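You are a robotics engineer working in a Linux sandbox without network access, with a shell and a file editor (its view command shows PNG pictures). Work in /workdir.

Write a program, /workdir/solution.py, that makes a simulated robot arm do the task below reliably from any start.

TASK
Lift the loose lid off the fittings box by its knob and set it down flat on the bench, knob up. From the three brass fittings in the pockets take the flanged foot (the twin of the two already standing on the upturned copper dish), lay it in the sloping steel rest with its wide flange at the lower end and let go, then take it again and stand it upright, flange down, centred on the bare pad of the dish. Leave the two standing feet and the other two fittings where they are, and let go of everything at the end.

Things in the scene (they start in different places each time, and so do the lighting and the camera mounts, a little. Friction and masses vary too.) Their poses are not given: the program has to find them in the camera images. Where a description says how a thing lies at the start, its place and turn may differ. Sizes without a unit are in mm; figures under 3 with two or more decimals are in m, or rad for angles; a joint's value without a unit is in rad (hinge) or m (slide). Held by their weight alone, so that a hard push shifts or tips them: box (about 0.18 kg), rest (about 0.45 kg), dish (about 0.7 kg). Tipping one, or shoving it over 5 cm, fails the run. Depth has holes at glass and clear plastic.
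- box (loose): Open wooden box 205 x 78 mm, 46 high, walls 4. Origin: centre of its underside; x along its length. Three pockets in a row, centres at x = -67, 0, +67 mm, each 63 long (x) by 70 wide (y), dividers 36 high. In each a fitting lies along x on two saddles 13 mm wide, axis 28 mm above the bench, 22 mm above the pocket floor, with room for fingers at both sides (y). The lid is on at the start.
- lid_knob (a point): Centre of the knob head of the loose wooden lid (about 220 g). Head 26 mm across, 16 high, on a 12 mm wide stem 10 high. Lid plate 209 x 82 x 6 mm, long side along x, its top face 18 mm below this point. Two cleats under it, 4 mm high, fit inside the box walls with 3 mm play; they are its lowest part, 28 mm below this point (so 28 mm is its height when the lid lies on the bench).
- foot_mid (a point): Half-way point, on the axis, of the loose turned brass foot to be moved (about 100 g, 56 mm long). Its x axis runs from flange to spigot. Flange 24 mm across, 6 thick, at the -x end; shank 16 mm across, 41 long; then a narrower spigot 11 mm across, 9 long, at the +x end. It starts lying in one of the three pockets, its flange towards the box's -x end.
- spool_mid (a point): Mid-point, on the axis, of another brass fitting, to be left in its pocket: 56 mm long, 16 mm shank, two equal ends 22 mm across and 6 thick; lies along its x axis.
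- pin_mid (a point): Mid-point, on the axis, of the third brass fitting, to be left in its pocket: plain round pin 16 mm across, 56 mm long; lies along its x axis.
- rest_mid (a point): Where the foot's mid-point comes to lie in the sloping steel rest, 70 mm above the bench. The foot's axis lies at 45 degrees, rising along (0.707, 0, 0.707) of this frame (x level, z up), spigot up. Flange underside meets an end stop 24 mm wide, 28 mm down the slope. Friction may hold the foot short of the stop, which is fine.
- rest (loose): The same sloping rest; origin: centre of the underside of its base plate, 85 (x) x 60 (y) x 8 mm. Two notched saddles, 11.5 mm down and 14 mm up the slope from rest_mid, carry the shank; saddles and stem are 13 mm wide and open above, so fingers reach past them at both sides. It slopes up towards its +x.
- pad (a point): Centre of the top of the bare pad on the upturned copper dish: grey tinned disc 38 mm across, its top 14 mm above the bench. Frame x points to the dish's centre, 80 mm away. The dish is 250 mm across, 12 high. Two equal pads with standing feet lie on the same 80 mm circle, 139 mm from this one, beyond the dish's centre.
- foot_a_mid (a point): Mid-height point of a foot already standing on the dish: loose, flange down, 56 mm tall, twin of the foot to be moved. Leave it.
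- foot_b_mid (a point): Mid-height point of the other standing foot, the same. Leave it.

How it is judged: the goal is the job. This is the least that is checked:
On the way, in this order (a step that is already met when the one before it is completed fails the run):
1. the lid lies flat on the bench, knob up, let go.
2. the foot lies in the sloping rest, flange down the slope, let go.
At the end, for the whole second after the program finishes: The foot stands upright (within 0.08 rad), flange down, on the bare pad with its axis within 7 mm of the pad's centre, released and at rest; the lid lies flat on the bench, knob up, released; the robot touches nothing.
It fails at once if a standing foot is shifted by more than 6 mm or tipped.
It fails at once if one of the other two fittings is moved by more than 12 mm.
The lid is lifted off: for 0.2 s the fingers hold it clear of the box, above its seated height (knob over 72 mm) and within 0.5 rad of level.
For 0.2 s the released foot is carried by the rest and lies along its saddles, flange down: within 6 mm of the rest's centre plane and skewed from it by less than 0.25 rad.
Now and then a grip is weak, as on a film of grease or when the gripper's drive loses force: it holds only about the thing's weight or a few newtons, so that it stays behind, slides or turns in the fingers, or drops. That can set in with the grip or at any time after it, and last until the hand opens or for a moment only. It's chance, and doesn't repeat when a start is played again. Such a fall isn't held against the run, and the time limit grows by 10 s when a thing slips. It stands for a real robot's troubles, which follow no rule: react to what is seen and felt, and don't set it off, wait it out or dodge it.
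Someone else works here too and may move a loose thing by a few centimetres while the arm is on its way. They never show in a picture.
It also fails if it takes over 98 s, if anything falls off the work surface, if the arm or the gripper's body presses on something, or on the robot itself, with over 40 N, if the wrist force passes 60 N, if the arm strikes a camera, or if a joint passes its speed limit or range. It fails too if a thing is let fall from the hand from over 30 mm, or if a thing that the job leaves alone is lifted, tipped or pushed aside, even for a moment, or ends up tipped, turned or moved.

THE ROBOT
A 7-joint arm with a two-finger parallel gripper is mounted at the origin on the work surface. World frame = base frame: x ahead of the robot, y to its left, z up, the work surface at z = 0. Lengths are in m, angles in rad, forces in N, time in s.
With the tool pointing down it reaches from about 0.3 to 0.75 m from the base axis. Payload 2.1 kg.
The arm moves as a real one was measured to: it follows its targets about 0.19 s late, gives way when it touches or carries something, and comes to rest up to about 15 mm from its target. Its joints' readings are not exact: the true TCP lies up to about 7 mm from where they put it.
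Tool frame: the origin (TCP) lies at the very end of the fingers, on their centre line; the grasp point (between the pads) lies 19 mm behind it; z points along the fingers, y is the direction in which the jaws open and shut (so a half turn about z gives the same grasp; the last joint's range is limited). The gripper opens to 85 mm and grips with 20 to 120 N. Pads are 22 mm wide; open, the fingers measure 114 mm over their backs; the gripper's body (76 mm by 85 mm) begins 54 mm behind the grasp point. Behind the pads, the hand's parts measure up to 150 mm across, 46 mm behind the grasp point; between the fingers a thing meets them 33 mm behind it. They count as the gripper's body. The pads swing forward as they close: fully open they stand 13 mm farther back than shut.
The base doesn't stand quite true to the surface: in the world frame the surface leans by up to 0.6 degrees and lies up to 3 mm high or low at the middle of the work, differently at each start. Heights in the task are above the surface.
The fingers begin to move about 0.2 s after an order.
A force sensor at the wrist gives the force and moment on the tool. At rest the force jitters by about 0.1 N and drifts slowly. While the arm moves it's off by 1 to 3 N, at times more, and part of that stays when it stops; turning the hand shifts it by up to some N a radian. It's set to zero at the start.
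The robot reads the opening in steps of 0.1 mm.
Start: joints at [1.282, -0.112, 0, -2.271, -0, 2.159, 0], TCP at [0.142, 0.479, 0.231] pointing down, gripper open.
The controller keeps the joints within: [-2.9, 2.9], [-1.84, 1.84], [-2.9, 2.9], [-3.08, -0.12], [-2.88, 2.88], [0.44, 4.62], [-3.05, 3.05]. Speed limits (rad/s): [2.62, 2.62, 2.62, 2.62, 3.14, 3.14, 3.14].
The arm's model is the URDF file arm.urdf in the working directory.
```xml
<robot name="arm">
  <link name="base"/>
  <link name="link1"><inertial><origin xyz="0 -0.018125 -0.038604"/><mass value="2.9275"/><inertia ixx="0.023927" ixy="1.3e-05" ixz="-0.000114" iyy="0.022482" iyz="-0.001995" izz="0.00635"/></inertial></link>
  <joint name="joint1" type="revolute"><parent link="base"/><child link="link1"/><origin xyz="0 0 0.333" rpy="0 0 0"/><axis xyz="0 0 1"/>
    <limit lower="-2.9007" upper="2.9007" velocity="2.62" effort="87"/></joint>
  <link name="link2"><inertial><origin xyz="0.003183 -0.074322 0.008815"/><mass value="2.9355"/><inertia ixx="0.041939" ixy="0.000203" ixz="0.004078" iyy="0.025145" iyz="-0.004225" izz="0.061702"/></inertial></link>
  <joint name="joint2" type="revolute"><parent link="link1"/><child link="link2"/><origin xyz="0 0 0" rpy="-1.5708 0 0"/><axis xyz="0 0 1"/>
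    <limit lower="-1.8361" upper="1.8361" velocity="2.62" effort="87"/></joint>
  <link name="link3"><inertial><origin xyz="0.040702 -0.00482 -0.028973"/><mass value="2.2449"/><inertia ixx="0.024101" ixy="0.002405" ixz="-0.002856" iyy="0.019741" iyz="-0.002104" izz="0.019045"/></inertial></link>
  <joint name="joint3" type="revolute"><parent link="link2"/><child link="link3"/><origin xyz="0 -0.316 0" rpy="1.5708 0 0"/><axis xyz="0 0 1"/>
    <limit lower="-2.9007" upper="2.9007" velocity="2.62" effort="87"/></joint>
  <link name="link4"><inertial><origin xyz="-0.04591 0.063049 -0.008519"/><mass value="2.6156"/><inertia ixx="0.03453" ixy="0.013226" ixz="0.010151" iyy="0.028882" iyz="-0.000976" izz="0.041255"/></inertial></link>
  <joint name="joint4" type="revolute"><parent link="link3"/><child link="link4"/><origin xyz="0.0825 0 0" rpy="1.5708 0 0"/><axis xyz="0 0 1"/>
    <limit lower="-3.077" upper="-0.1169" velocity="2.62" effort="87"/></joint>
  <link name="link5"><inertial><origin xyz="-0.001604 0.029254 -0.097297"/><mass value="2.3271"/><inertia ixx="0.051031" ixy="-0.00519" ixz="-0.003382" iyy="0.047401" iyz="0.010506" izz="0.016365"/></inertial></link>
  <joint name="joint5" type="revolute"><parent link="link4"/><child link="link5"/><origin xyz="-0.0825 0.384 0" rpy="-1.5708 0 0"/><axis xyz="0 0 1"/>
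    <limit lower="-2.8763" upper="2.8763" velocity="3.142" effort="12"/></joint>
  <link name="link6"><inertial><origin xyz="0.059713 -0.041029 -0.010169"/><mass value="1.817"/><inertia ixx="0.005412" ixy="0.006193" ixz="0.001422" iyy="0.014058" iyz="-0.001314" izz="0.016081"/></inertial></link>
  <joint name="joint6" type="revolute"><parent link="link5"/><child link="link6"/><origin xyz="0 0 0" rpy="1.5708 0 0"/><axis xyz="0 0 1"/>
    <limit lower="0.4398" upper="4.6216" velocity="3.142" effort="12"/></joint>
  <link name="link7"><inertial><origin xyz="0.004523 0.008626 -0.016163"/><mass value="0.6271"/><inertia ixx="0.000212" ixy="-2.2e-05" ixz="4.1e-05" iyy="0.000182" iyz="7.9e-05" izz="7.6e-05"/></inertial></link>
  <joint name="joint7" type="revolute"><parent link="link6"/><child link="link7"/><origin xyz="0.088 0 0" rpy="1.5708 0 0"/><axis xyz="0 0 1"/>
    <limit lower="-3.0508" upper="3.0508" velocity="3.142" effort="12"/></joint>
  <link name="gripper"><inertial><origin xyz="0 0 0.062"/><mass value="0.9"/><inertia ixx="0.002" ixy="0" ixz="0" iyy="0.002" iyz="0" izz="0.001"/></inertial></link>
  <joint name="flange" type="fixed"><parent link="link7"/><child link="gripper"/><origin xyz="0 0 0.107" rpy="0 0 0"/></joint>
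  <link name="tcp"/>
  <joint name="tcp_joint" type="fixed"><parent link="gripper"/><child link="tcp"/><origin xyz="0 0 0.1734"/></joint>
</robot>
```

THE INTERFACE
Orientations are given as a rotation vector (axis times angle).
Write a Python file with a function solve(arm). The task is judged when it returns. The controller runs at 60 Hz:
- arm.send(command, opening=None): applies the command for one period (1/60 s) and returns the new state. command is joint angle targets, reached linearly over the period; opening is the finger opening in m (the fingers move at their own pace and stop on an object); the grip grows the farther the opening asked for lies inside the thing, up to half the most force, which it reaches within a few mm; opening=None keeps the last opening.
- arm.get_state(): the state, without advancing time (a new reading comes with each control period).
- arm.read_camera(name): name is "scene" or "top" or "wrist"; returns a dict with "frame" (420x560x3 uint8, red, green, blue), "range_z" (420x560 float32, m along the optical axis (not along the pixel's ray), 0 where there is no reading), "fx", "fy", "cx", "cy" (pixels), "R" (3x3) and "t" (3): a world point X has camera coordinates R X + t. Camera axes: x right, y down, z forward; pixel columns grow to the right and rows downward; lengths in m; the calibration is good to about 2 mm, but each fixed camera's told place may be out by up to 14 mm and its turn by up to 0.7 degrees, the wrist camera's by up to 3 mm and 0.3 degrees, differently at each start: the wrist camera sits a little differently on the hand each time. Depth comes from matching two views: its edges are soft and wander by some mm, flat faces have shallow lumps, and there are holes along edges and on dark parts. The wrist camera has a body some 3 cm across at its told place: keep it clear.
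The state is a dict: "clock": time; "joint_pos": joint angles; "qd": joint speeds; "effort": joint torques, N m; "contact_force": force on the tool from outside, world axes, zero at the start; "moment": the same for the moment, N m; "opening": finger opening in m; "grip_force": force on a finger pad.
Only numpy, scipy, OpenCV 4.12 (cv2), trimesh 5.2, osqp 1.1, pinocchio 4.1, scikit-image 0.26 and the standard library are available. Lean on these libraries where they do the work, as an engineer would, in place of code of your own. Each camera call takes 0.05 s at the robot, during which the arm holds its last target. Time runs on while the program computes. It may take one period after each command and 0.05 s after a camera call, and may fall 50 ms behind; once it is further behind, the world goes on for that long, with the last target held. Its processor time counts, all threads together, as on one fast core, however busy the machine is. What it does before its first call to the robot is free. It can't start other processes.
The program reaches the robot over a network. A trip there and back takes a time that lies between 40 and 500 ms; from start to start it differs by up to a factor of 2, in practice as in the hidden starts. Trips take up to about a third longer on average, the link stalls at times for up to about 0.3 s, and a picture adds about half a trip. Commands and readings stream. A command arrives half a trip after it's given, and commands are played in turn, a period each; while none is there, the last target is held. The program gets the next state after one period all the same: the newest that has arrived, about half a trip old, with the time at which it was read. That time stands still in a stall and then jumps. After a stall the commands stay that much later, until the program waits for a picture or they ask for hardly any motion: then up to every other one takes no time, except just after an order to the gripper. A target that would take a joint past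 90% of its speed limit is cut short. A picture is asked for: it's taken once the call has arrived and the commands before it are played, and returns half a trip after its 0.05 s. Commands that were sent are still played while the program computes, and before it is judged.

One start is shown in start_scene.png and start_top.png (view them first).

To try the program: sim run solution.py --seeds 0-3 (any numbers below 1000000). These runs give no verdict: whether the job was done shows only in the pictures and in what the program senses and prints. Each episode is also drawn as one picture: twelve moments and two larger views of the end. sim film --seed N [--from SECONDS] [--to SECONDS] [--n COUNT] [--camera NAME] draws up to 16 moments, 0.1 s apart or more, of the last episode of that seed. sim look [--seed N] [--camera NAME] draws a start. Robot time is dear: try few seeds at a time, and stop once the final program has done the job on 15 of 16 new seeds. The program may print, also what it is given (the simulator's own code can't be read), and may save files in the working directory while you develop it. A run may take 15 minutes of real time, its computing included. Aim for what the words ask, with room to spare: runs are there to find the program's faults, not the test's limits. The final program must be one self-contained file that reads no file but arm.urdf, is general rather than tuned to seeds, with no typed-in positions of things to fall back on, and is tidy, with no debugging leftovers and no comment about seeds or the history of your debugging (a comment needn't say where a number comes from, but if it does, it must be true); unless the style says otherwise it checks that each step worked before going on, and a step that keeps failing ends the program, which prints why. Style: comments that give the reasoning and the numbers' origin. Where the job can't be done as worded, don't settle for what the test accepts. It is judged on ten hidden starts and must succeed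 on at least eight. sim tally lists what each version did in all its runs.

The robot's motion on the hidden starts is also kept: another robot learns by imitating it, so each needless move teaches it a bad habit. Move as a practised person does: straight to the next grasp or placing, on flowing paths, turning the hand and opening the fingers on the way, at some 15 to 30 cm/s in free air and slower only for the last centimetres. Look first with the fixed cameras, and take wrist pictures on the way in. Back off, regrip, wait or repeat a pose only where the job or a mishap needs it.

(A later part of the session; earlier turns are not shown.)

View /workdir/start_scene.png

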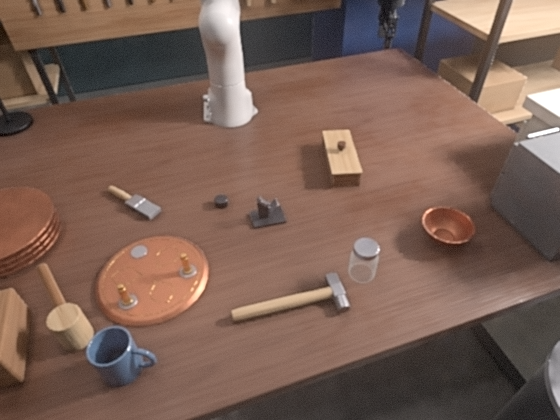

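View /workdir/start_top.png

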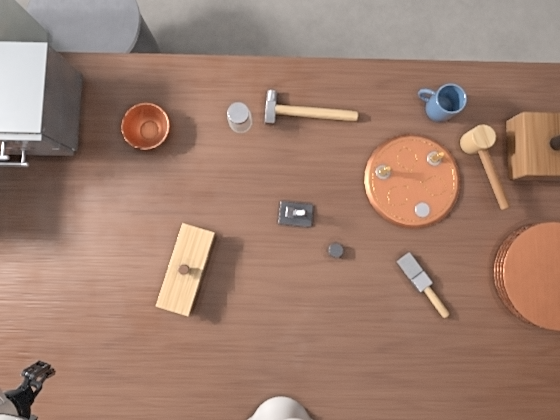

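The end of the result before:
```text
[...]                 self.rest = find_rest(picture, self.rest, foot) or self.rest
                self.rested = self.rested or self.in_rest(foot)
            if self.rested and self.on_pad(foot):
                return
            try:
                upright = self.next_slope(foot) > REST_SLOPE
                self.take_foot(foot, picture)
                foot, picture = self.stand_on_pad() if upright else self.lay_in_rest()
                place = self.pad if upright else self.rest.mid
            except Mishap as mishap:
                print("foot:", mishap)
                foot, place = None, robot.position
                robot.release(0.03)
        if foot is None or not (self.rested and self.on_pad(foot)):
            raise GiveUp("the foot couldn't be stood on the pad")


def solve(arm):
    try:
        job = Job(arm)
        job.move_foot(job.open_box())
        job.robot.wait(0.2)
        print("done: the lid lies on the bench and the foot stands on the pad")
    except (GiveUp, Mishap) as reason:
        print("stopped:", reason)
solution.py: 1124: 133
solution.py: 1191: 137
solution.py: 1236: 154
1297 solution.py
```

```bash
cd /workdir && wc -l solution.py && sed -n 1,480p solution.py
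```

```bash
cd /workdir && sed -n 480,930p solution.py
```

```bash
cd /workdir && sed -n '930,$p' solution.py; cat ed.py
```

```text
1297 solution.py
"""Take the lid off the fittings box, lay the flanged foot in the sloping rest, then stand it on the pad.

The top camera says roughly where things are. Each grasp and placing is then aimed with the wrist
camera on the way in, which cancels the joints' reading errors and notices things that were moved.

Lying in the box, the foot has to turn a quarter turn to stand. Each of the two grips does half of
that, and each is taken leaning one way and let go leaning the other, so the hand stays within about
25 degrees of upright and above the clutter.

Units are m, rad, N and s. Sizes of things come from the task description unless a comment says
otherwise. A pose is (x, y, z, yaw, pitch, roll) of the TCP, see rotation().
"""
from collections import deque, namedtuple
from functools import cached_property
from itertools import islice, product

import cv2
import numpy as np
import pinocchio as pin
from scipy.optimize import least_squares

DT = 1 / 60
UP = np.array([0.0, 0.0, 1.0])

FAST, BRISK, SLOW = 0.27, 0.13, 0.05  # free air, next to things, the last centimetres
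YAW_RATE, TILT_RATE = 1.3, 1.0        # keep the wrist joints well under their speed limit
TRIES = 5                             # attempts at a step before the program gives up

LID_SIZE = np.array([0.209, 0.082])
KNOB_OVER_PLATE = 0.018
KNOB_OVER_CLEATS = 0.028
KNOB_IN_HAND = np.array([0, 0, -0.009])  # the pads cover the head, with their tips 9 mm over the plate
LID_WEIGHT, FOOT_WEIGHT = 2.2, 1.0
FOOT_HALF = 0.028
# Flange, shank and spigot as (from, to, radius) along the foot's axis.
FOOT_PARTS = np.array([[-0.028, -0.022, 0.012], [-0.028, 0.019, 0.008], [-0.028, 0.028, 0.0055]])
REST_HEIGHT, REST_SLOPE = 0.070, np.pi / 4
PAD_RADIUS, PAD_HEIGHT, PAD_CIRCLE = 0.019, 0.014, 0.080

Foot = namedtuple("Foot", "mid axis")       # the axis runs from flange to spigot
Lid = namedtuple("Lid", "knob normal yaw")
Rest = namedtuple("Rest", "mid yaw")        # it slopes up towards yaw


class Mishap(Exception):
    """An attempt failed in a way that another attempt may put right."""


class GiveUp(Exception):
    """The job can't go on."""


# ---------------------------------------------------------------- geometry

def unit(v):
    return v / np.linalg.norm(v)


def wrap(angle, period=2 * np.pi):
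    return (angle + period / 2) % period - period / 2


def direction(yaw, elevation=0.0):
    return np.array([np.cos(yaw) * np.cos(elevation), np.sin(yaw) * np.cos(elevation), np.sin(elevation)])


def bearing(v):
    return np.arctan2(v[1], v[0])


def angle_between(a, b):
    return np.arccos(np.clip(a @ b, -1, 1))


def rotation(pose):
    """Tool axes of a pose. Tool x points along yaw, and a positive pitch swings the fingers that way."""
    return pin.rpy.rpyToMatrix(np.pi + pose[5], -pose[4], pose[3])


def shifted(pose, offset):
    return np.r_[pose[:3] + offset, pose[3:]]


def backed_off(pose, distance):
    return shifted(pose, -distance * rotation(pose)[:, 2])


def pose_holding(tool_point, world_point, yaw, pitch, roll=0.0):
    """The pose with the given angles that puts a point of the tool frame on a point of the world."""
    pose = np.r_[world_point, yaw, pitch, roll]
    return shifted(pose, -rotation(pose) @ tool_point)


def nearest_yaw(yaw, place, current, period=2 * np.pi):
    """The equivalent of yaw closest to the current one that the last joint can reach at that place.

    With the tool down, the last joint's angle is the place's bearing minus the yaw.
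    """
    options = yaw + period * np.arange(-4, 5)
    beyond = np.maximum(abs(options - bearing(place)) - 2.7, 0)
    return options[np.argmin(abs(options - current) + 100 * beyond)]


def turned_about(pose, point, axis, angle):
    """The pose swung round a line."""
    turn = pin.exp3(angle * axis)
    roll, pitch, yaw = pin.rpy.matrixToRpy(turn @ rotation(pose))
    return np.r_[point + turn @ (pose[:3] - point), pose[3] + wrap(yaw - pose[3]), -pitch, wrap(roll - np.pi)]


def overreach(pose):
    """How far a pose pulls the wrist beyond 0.68 m from the shoulder; at 0.72 m the elbow is straight.

    From the URDF: shoulder 0.333 m up, wrist 0.2804 m behind the TCP and 0.088 m to the side.
    """
    along = rotation(pose)[:, 2]
    arm = pose[:3] - 0.2804 * along - 0.333 * UP
    return max(0.0, np.linalg.norm(arm - 0.088 * unit(arm - (arm @ along) * along)) - 0.68)


def within_reach(pose):
    """The pose, with its pitch changed as little as the arm's reach needs."""
    options = [pose + [0, 0, 0, 0, change, 0] for change in np.arange(-0.6, 0.61, 0.05)]
    return min(options, key=lambda option: 100 * overreach(option) + abs(option[4] - pose[4]))


def box_distance(points, low, high):
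    """Signed distance of points from an axis-aligned box, in any number of dimensions."""
    excess = np.maximum(low - points, points - high)
    return np.sqrt((np.maximum(excess, 0) ** 2).sum(-1)) + np.minimum(excess.max(-1), 0)


def hand_hits(pose, opening, points):
    """Number of points that the hand meets on its way to a pose, or as it closes on a shank there."""
    x, y, z = ((points - pose[:3]) @ rotation(pose)).T
    x, y = abs(x), abs(y)
    # The fingers are about 8 mm thick at the tips and 15 further up, and then flare out to the linkage.
    back = np.interp(-z, [0.02, 0.03, 0.038, 0.06], [opening / 2 + 0.009, opening / 2 + 0.016, opening / 2 + 0.018, 0.075])
    fingers = (z < 0.001) & (x < np.interp(-z, [0.035, 0.05], [0.013, 0.025])) & (y < back) & ((y > 0.0075) | (z < -0.05))
    body = (z < -0.065) & (x < 0.046) & (y < 0.051)
    return np.sum(fingers | body)


def thin(points, count):
    return points[::max(1, len(points) // count)]


def robust_fit(distances, start, tolerance):
    """Parameters that bring the distances to zero; those far over the tolerance count little."""
    def residuals(x):
        return np.arcsinh(distances(x) / tolerance)
    step = 1e-5 * np.eye(len(start))

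    def jacobian(x):
        here = residuals(x)
        return np.column_stack([(residuals(x + s) - here) / 1e-5 for s in step])
    return least_squares(residuals, start, jacobian, method="lm", ftol=2e-3, max_nfev=12).x


def fit_plane(points, max_tilt, lowest=False):
    """RANSAC plane as (point, upward normal). With lowest, points under the plane count against it."""
    points = thin(points, 900)
    if len(points) < 30:
        return None
    a, b, c = points[np.random.default_rng(0).integers(len(points), size=(3, 120))]
    normals = np.cross(b - a, c - a) + 1e-12
    normals *= np.sign(normals[:, 2:]) / np.linalg.norm(normals, axis=1, keepdims=True)
    over = points @ normals.T - (a * normals).sum(1)
    score = (abs(over) < 0.0015).sum(0) - 4 * lowest * (over < -0.004).sum(0)
    best = np.argmax(np.where(normals[:, 2] > np.cos(max_tilt), score, -np.inf))
    origin, normal = a[best], normals[best]
    for _ in range(2):
        inliers = points[abs((points - origin) @ normal) < 0.002]
        origin = inliers.mean(0)
        normal = np.linalg.eigh(np.cov(inliers.T))[1][:, 0]
    return origin, normal * np.sign(normal[2])


def blobs(mask, min_area):
    """Masks of the connected parts of a mask, largest first."""
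    _, labels, stats, _ = cv2.connectedComponentsWithStats(mask.astype(np.uint8))
    areas = stats[1:, cv2.CC_STAT_AREA]
    return [labels == i + 1 for i in np.argsort(-areas) if areas[i] >= min_area]


def grow(mask, size):
    return cv2.dilate(mask.astype(np.uint8), np.ones((size, size), np.uint8)) > 0


def shrink(mask, size):
    return ~grow(~mask, size)


def rectangle(xy):
    """Centre, length, width and direction of the long side of the smallest rectangle round points."""
    centre, (a, b), degrees = cv2.minAreaRect(np.ascontiguousarray(xy, np.float32))
    return np.array(centre), max(a, b), min(a, b), np.radians(degrees) + (np.pi / 2 if a < b else 0)


# ---------------------------------------------------------------- the arm

class Robot:
    """Streams smooth Cartesian motion to the arm and makes up for its joint friction."""

    # The arm's servo, fitted to logged joint torques: a damped spring at the flange and one in each joint,
    # against dry friction and a steady load that its gravity compensation misses.
    FLANGE_STIFFNESS = np.diag([400.0, 400, 400, 15, 15, 15])
    JOINT_STIFFNESS = np.diag([40.0, 30, 50, 25, 35, 25, 10])
    FLANGE_DAMPING = np.diag([37.0, 37, 37, 2, 2, 2])
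    JOINT_DAMPING = np.diag([4.0, 6, 5, 5, 3, 2, 1])
    FRICTION = np.array([0.72, 1.0, 0.6, 0.86, 0.88, 0.59, 0.40])
    LOAD = np.array([-0.1, -0.8, 0.0, 0.44, 0.05, 0.16, 0.0])

    # Straight legs are averaged over this window, which rounds corners and eases starts and stops.
    BLEND = np.sin(np.pi * (np.arange(28) + 0.5) / 28)
    BLEND /= BLEND.sum()

    def __init__(self, arm):
        self.model = pin.buildModelFromUrdf("arm.urdf")
        self.data = self.model.createData()
        self.tcp, self.flange = self.model.getFrameId("tcp"), self.model.getFrameId("gripper")
        self.low = self.model.lowerPositionLimit + 0.08
        self.high = self.model.upperPositionLimit - 0.08
        self.arm = arm
        self.state = arm.get_state()
        self.q = np.array(self.state["joint_pos"])
        position, axes = self.fk(self.q)
        self.goal = np.r_[position, bearing(axes[:, 0]), 0, 0]
        self.pose = self.goal.copy()
        self.legs = deque([self.goal] * len(self.BLEND), len(self.BLEND))
        self.recent = deque([self.q] * 32, 32)
        self.forces = deque([np.zeros(3)] * 4, 4)
        self.sliding = np.zeros(7)   # side of its friction band on which each joint is pushed, -1 to 1
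        self.trim = np.zeros(7)      # integrated joint error
        self.lead = np.zeros(7)      # joint target minus wanted joint angle
        self.opening = 0.085
        self.weight = 0.0            # of what the hand carries
        self.empty_below = None      # while carrying: a smaller opening means that the thing is gone
        self.free = True             # errors are integrated only while nothing holds the hand back

    def fk(self, q):
        pin.framesForwardKinematics(self.model, self.data, np.asarray(q))
        frame = self.data.oMf[self.tcp]
        return frame.translation.copy(), frame.rotation.copy()

    def jacobian(self, q, frame):
        return pin.computeFrameJacobian(self.model, self.data, q, frame, pin.LOCAL_WORLD_ALIGNED)

    def ik(self, pose):
        """Damped least squares from the last solution; the spare joint centres the elbow while moving."""
        q, axes = self.q, rotation(pose)
        for _ in range(2):
            position, now = self.fk(q)
            error = np.r_[pose[:3] - position, pin.log3(axes @ now.T)]
            jac = self.jacobian(q, self.tcp)
            inverse = jac.T @ np.linalg.inv(jac @ jac.T + 1e-4 * np.eye(6))
            pull = np.zeros(7)
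            pull[2] = -8 * q[2] * np.linalg.norm(error[:3])
            q = np.clip(q + inverse @ (error - jac @ pull) + pull, self.low, self.high)
        return self.q + (q - self.q) * min(1, 1.8 * DT / (abs(q - self.q).max() + 1e-12))

    @property
    def position(self):
        return self.fk(self.state["joint_pos"])[0]

    @property
    def force(self):
        return np.mean(self.forces, 0)

    def tick(self):
        """One control period towards self.goal."""
        self.legs.append(self.goal)
        self.pose = self.BLEND @ np.array(self.legs)
        q = self.ik(self.pose)
        step, self.q = q - self.q, q
        self.recent.append(q)

        # The reading trails the command by a delay that varies, so it is compared with the nearest
        # point of the recent path (at least 0.2 s old): that leaves the error across the path.
        errors = np.array(self.recent)[:-12] - self.state["joint_pos"]
        error = errors[np.argmin((errors ** 2).sum(1))]
        # Only slow motion is corrected, and the correction fades as the arm moves on to other postures.
        if not self.free or abs(q - self.recent[0]).max() > 0.03:
            error = np.zeros(7)
        self.trim = np.clip(self.trim + 1.2 * DT * error, -0.012, 0.012) * (1 - 2 * abs(step).max())
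        self.sliding = np.clip(self.sliding + step / 0.001 + DT * np.clip(error / 0.0015, -5, 5), -1, 1)

        jac = self.jacobian(q, self.flange)
        stiffness = jac.T @ self.FLANGE_STIFFNESS @ jac + self.JOINT_STIFFNESS
        damping = jac.T @ self.FLANGE_DAMPING @ jac + self.JOINT_DAMPING
        torque = 0.95 * self.FRICTION * self.sliding + self.LOAD + jac[2] * self.weight
        # The damping delays some directions more than others, which would bow a fast move by centimetres.
        # This evens the delay out to 0.13 s.
        torque += (damping - 0.13 * stiffness) @ step / DT
        self.lead += 0.25 * (np.linalg.solve(stiffness, torque) + self.trim - self.lead)
        self.state = self.arm.send(q + self.lead, self.opening)
        self.forces.append(np.array(self.state["contact_force"]))
        if self.empty_below and self.state["opening"] < self.empty_below:
            self.weight, self.empty_below = 0.0, None
            raise Mishap("it slipped out of the fingers")

    def leg(self, pose, speed):
        """Goals, one per period, on a straight line from the present goal to the pose."""
        start, change = self.goal, pose - self.goal
        turning = np.linalg.norm(change[3:] / [YAW_RATE, TILT_RATE, TILT_RATE])
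        time = max(np.linalg.norm(change[:3]) / speed, turning)
        count = int(np.ceil(time / DT))
        return [start + change * (i + 1) / count for i in range(count)]

    def move(self, pose, speed=FAST):
        """Head for the pose. It returns with the arm still under way, so the next move flows on."""
        for self.goal in self.leg(pose, speed):
            self.tick()

    def wait(self, time):
        for _ in range(round(time / DT)):
            self.tick()

    def slow_down(self, share):
        """Run out that share of the blend, before a picture holds the targets for a moment.

        From half speed, the arm's lag carries it through the hold without a stop.
        """
        self.wait(share * len(self.BLEND) * DT)

    def arrive(self, pose, speed, tolerance, max_force):
        """Move to the pose and see the arm get there. Stops and returns False if it meets something.

        It returns up to 3 mm early, which the arm makes up before the fingers answer an order.
        """
        unloaded = self.force
        ahead = unit(pose[:3] - self.pose[:3] + 1e-9)
        for self.goal in self.leg(pose, speed) + [pose] * (len(self.BLEND) + 45):
            self.tick()
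            if (unloaded - self.force) @ ahead > max_force:
                self.goal = np.r_[self.position + 0.001 * ahead, self.pose[3:]]
                self.legs.extend(np.linspace(self.pose, self.goal, len(self.BLEND)))
                return False
            error = pose[:3] - self.position
            if self.goal is pose and error @ ahead < 0.003 and np.linalg.norm(np.cross(error, ahead)) < tolerance:
                break
        return True

    def grip(self, width, weight):
        """Close on a thing of the given width, and check that it is there and that the pads press on it."""
        self.opening, self.free = 0.0, False
        before, openings = self.state["opening"], deque(maxlen=5)
        for _ in range(round(1.5 / DT)):
            self.tick()
            openings.append((self.state["clock"], self.state["opening"]))
            time, travel = np.ptp(openings, axis=0)
            if self.state["opening"] < before - 0.003 and time > 3 * DT and travel < 0.0003:
                break
        self.free = True
        # Measured on knob and shank: the pads give 0.04 mm for each newton of grip.
        felt = self.state["opening"] + 4e-5 * self.state["grip_force"]
        if abs(felt - width) > 0.12 * width:
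            raise Mishap(f"the fingers closed on {1000 * felt:.0f} mm, not {1000 * width:.0f}")
        if self.state["grip_force"] < 3 * weight:
            raise Mishap(f"the fingers press with only {self.state['grip_force']:.1f} N")
        self.weight, self.empty_below = weight, 0.4 * width

    def release(self, opening):
        """Open the fingers, and return as soon as they are clear of the thing."""
        clear = min(self.state["opening"] + 0.008, opening - 0.002)
        self.opening, self.empty_below, self.free = opening, None, False
        for _ in range(round(1.5 / DT)):
            self.tick()
            if self.state["grip_force"] < 10:
                self.weight = 0.0
            if self.state["opening"] > clear:
                break
        self.weight, self.free = 0.0, True


# ---------------------------------------------------------------- pictures

class Picture:
    """A camera reading as world points and colours."""

    def __init__(self, reading, shift=0.0):
        self.depth = reading["range_z"]
        self.rgb = reading["frame"]
        self.axes = np.array(reading["R"])
        self.eye = -self.axes.T @ reading["t"] + shift
        self.focal, self.centre = np.array([reading["fx"], reading["fy"]]), np.array([reading["cx"], reading["cy"]])
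        rows, columns = self.depth.shape
        rays = np.ones((rows, columns, 3), np.float32)
        rays[..., 0] = (np.arange(columns) - reading["cx"]) / reading["fx"]
        rays[..., 1] = ((np.arange(rows) - reading["cy"]) / reading["fy"])[:, None]
        self.rays = cv2.transform(rays, self.axes.T)
        self.points = self.rays * self.depth[..., None] + self.eye.astype(np.float32)
        self.valid = self.depth > 0
        self.hue, self.saturation, self.value = cv2.split(cv2.cvtColor(cv2.blur(self.rgb, (3, 3)), cv2.COLOR_RGB2HSV))

    def level(self):
        """Find the bench, and every point's height above it."""
        sample = self.points[::5, ::5][self.valid[::5, ::5]]
        sample = sample[(abs(sample[:, 2]) < 0.035) & (np.hypot(sample[:, 0], sample[:, 1]) < 0.9)]
        self.bench, self.normal = fit_plane(sample, 0.04, lowest=True) or (np.zeros(3), UP)
        self.height = self.height_of(self.points)

    def height_of(self, point):
        return point @ self.normal.astype(np.float32) - np.float32(self.bench @ self.normal)

    def near(self, place, radius):
        return self.valid & ((self.points[..., 0] - place[0]) ** 2 + (self.points[..., 1] - place[1]) ** 2 < radius ** 2)

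    def depth_at(self, points):
        """Depth that the picture shows in line with each point, minus the point's own; NaN if unknown."""
        local = (points - self.eye) @ self.axes.T
        pixels = np.rint(local[..., :2] / local[..., 2:] * self.focal + self.centre).astype(int)
        inside = np.clip(pixels, 0, np.array(self.depth.shape[::-1]) - 1)
        at = inside[..., 1], inside[..., 0]
        return np.where(self.valid[at] & (pixels == inside).all(-1), self.depth[at] - local[..., 2], np.nan)

    @cached_property
    def yellowness(self):
        """Hue above that of the bench, which takes out the colour of the light.

        Measured in OpenCV units: copper 0, the box's wood 1-4, brass 6-20 and less along its edges.
        """
        sample = self.hue[::5, ::5]
        return self.hue - np.mean(np.percentile(sample[(sample > 3) & (sample < 14)], [30, 50, 70]), dtype=np.float32)

    @cached_property
    def proud(self):
        """Narrow things that stand out from what is behind them, unlike the lid or glints on flat wood."""
        behind = cv2.morphologyEx(self.depth, cv2.MORPH_CLOSE, np.ones((91, 91), np.uint8))
        return (self.depth > 0) & (behind - self.depth > 0.005) & (self.hue <= 35) & (self.value > 30)

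    def yellow(self, least):
        return self.proud & (self.yellowness >= least) & (self.saturation > 35)

    @cached_property
    def brass(self):
        """All that may be brass. Where it mirrors the dish it is as red as copper, but more saturated."""
        warm = (self.yellowness >= 3.5) & (self.saturation > 90)
        coppery = (self.yellowness >= -1) & (self.saturation > 135) & (self.value > 100)
        return self.yellow(7) | self.proud & (warm | coppery)


class WristCamera:
    """Takes wrist pictures, with the error of the camera's mount taken out by looking at the fingers."""

    def __init__(self, robot):
        self.robot = robot
        reading = robot.arm.read_camera("wrist")
        picture = Picture(reading)
        position, axes = robot.fk(robot.state["joint_pos"])
        self.eye_in_tool, self.axes_in_tool = (picture.eye - position) @ axes, picture.axes @ axes
        self.shift = self.mount_error(picture, position, axes, robot.state["opening"])

    @staticmethod
    def mount_error(picture, position, axes, opening):
        """Where the open pads are (22 mm wide, tips 13 mm behind the TCP) minus where they are seen."""
        x, y, z = np.moveaxis((picture.points - position) @ axes, -1, 0)
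        fingers = cv2.medianBlur((picture.valid & (z < 0.02)).astype(np.uint8), 5) > 0
        pads = shrink(fingers, 7) & picture.valid & (z > -0.045)
        faces = [np.median(y[pads & (side * y > 0) & (abs(x) < 0.007) & (abs(y) < 0.05)]) for side in (-1, 1)]
        seen_y = np.mean(faces)
        seen_x = np.median(x[pads & (abs(abs(y - seen_y) - opening / 2 - 0.005) < 0.002)])

        # Depth edges wander, so the tips' range is taken from the gap between them in the colour picture,
        # where the grey pads stand against the red-brown bench.
        redness = picture.rgb[..., 0].astype(float) - picture.rgb[..., 2]
        middle = fingers.shape[1] // 2
        top = np.argmax(fingers.sum(1) > 10)
        tips = []
        for row in range(top + 16, top + 32):
            edges = []
            for side in (-1, 1):
                columns = middle + side * (np.argmax(fingers[row, middle::side]) + np.arange(-10, 9))
                bench, pad = redness[row, columns[:4]].mean(), redness[row, columns[-3:]].mean()
                share = np.clip((redness[row, columns] - pad) / max(bench - pad, 1), 0, 1)
                edges.append(columns[0] + side * (np.clip(2 * share - 0.5, 0, 1).sum() - 0.5))
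            depth = opening * picture.focal[0] / (edges[1] - edges[0])
            tips.append((picture.eye + depth * picture.rays[row, round(np.mean(edges))] - position) @ axes[:, 2])
        error = np.array([-0.011 - seen_x, -seen_y, -0.014 - np.median(tips)])
        return np.clip(np.nan_to_num(error), -0.004, 0.004)
```

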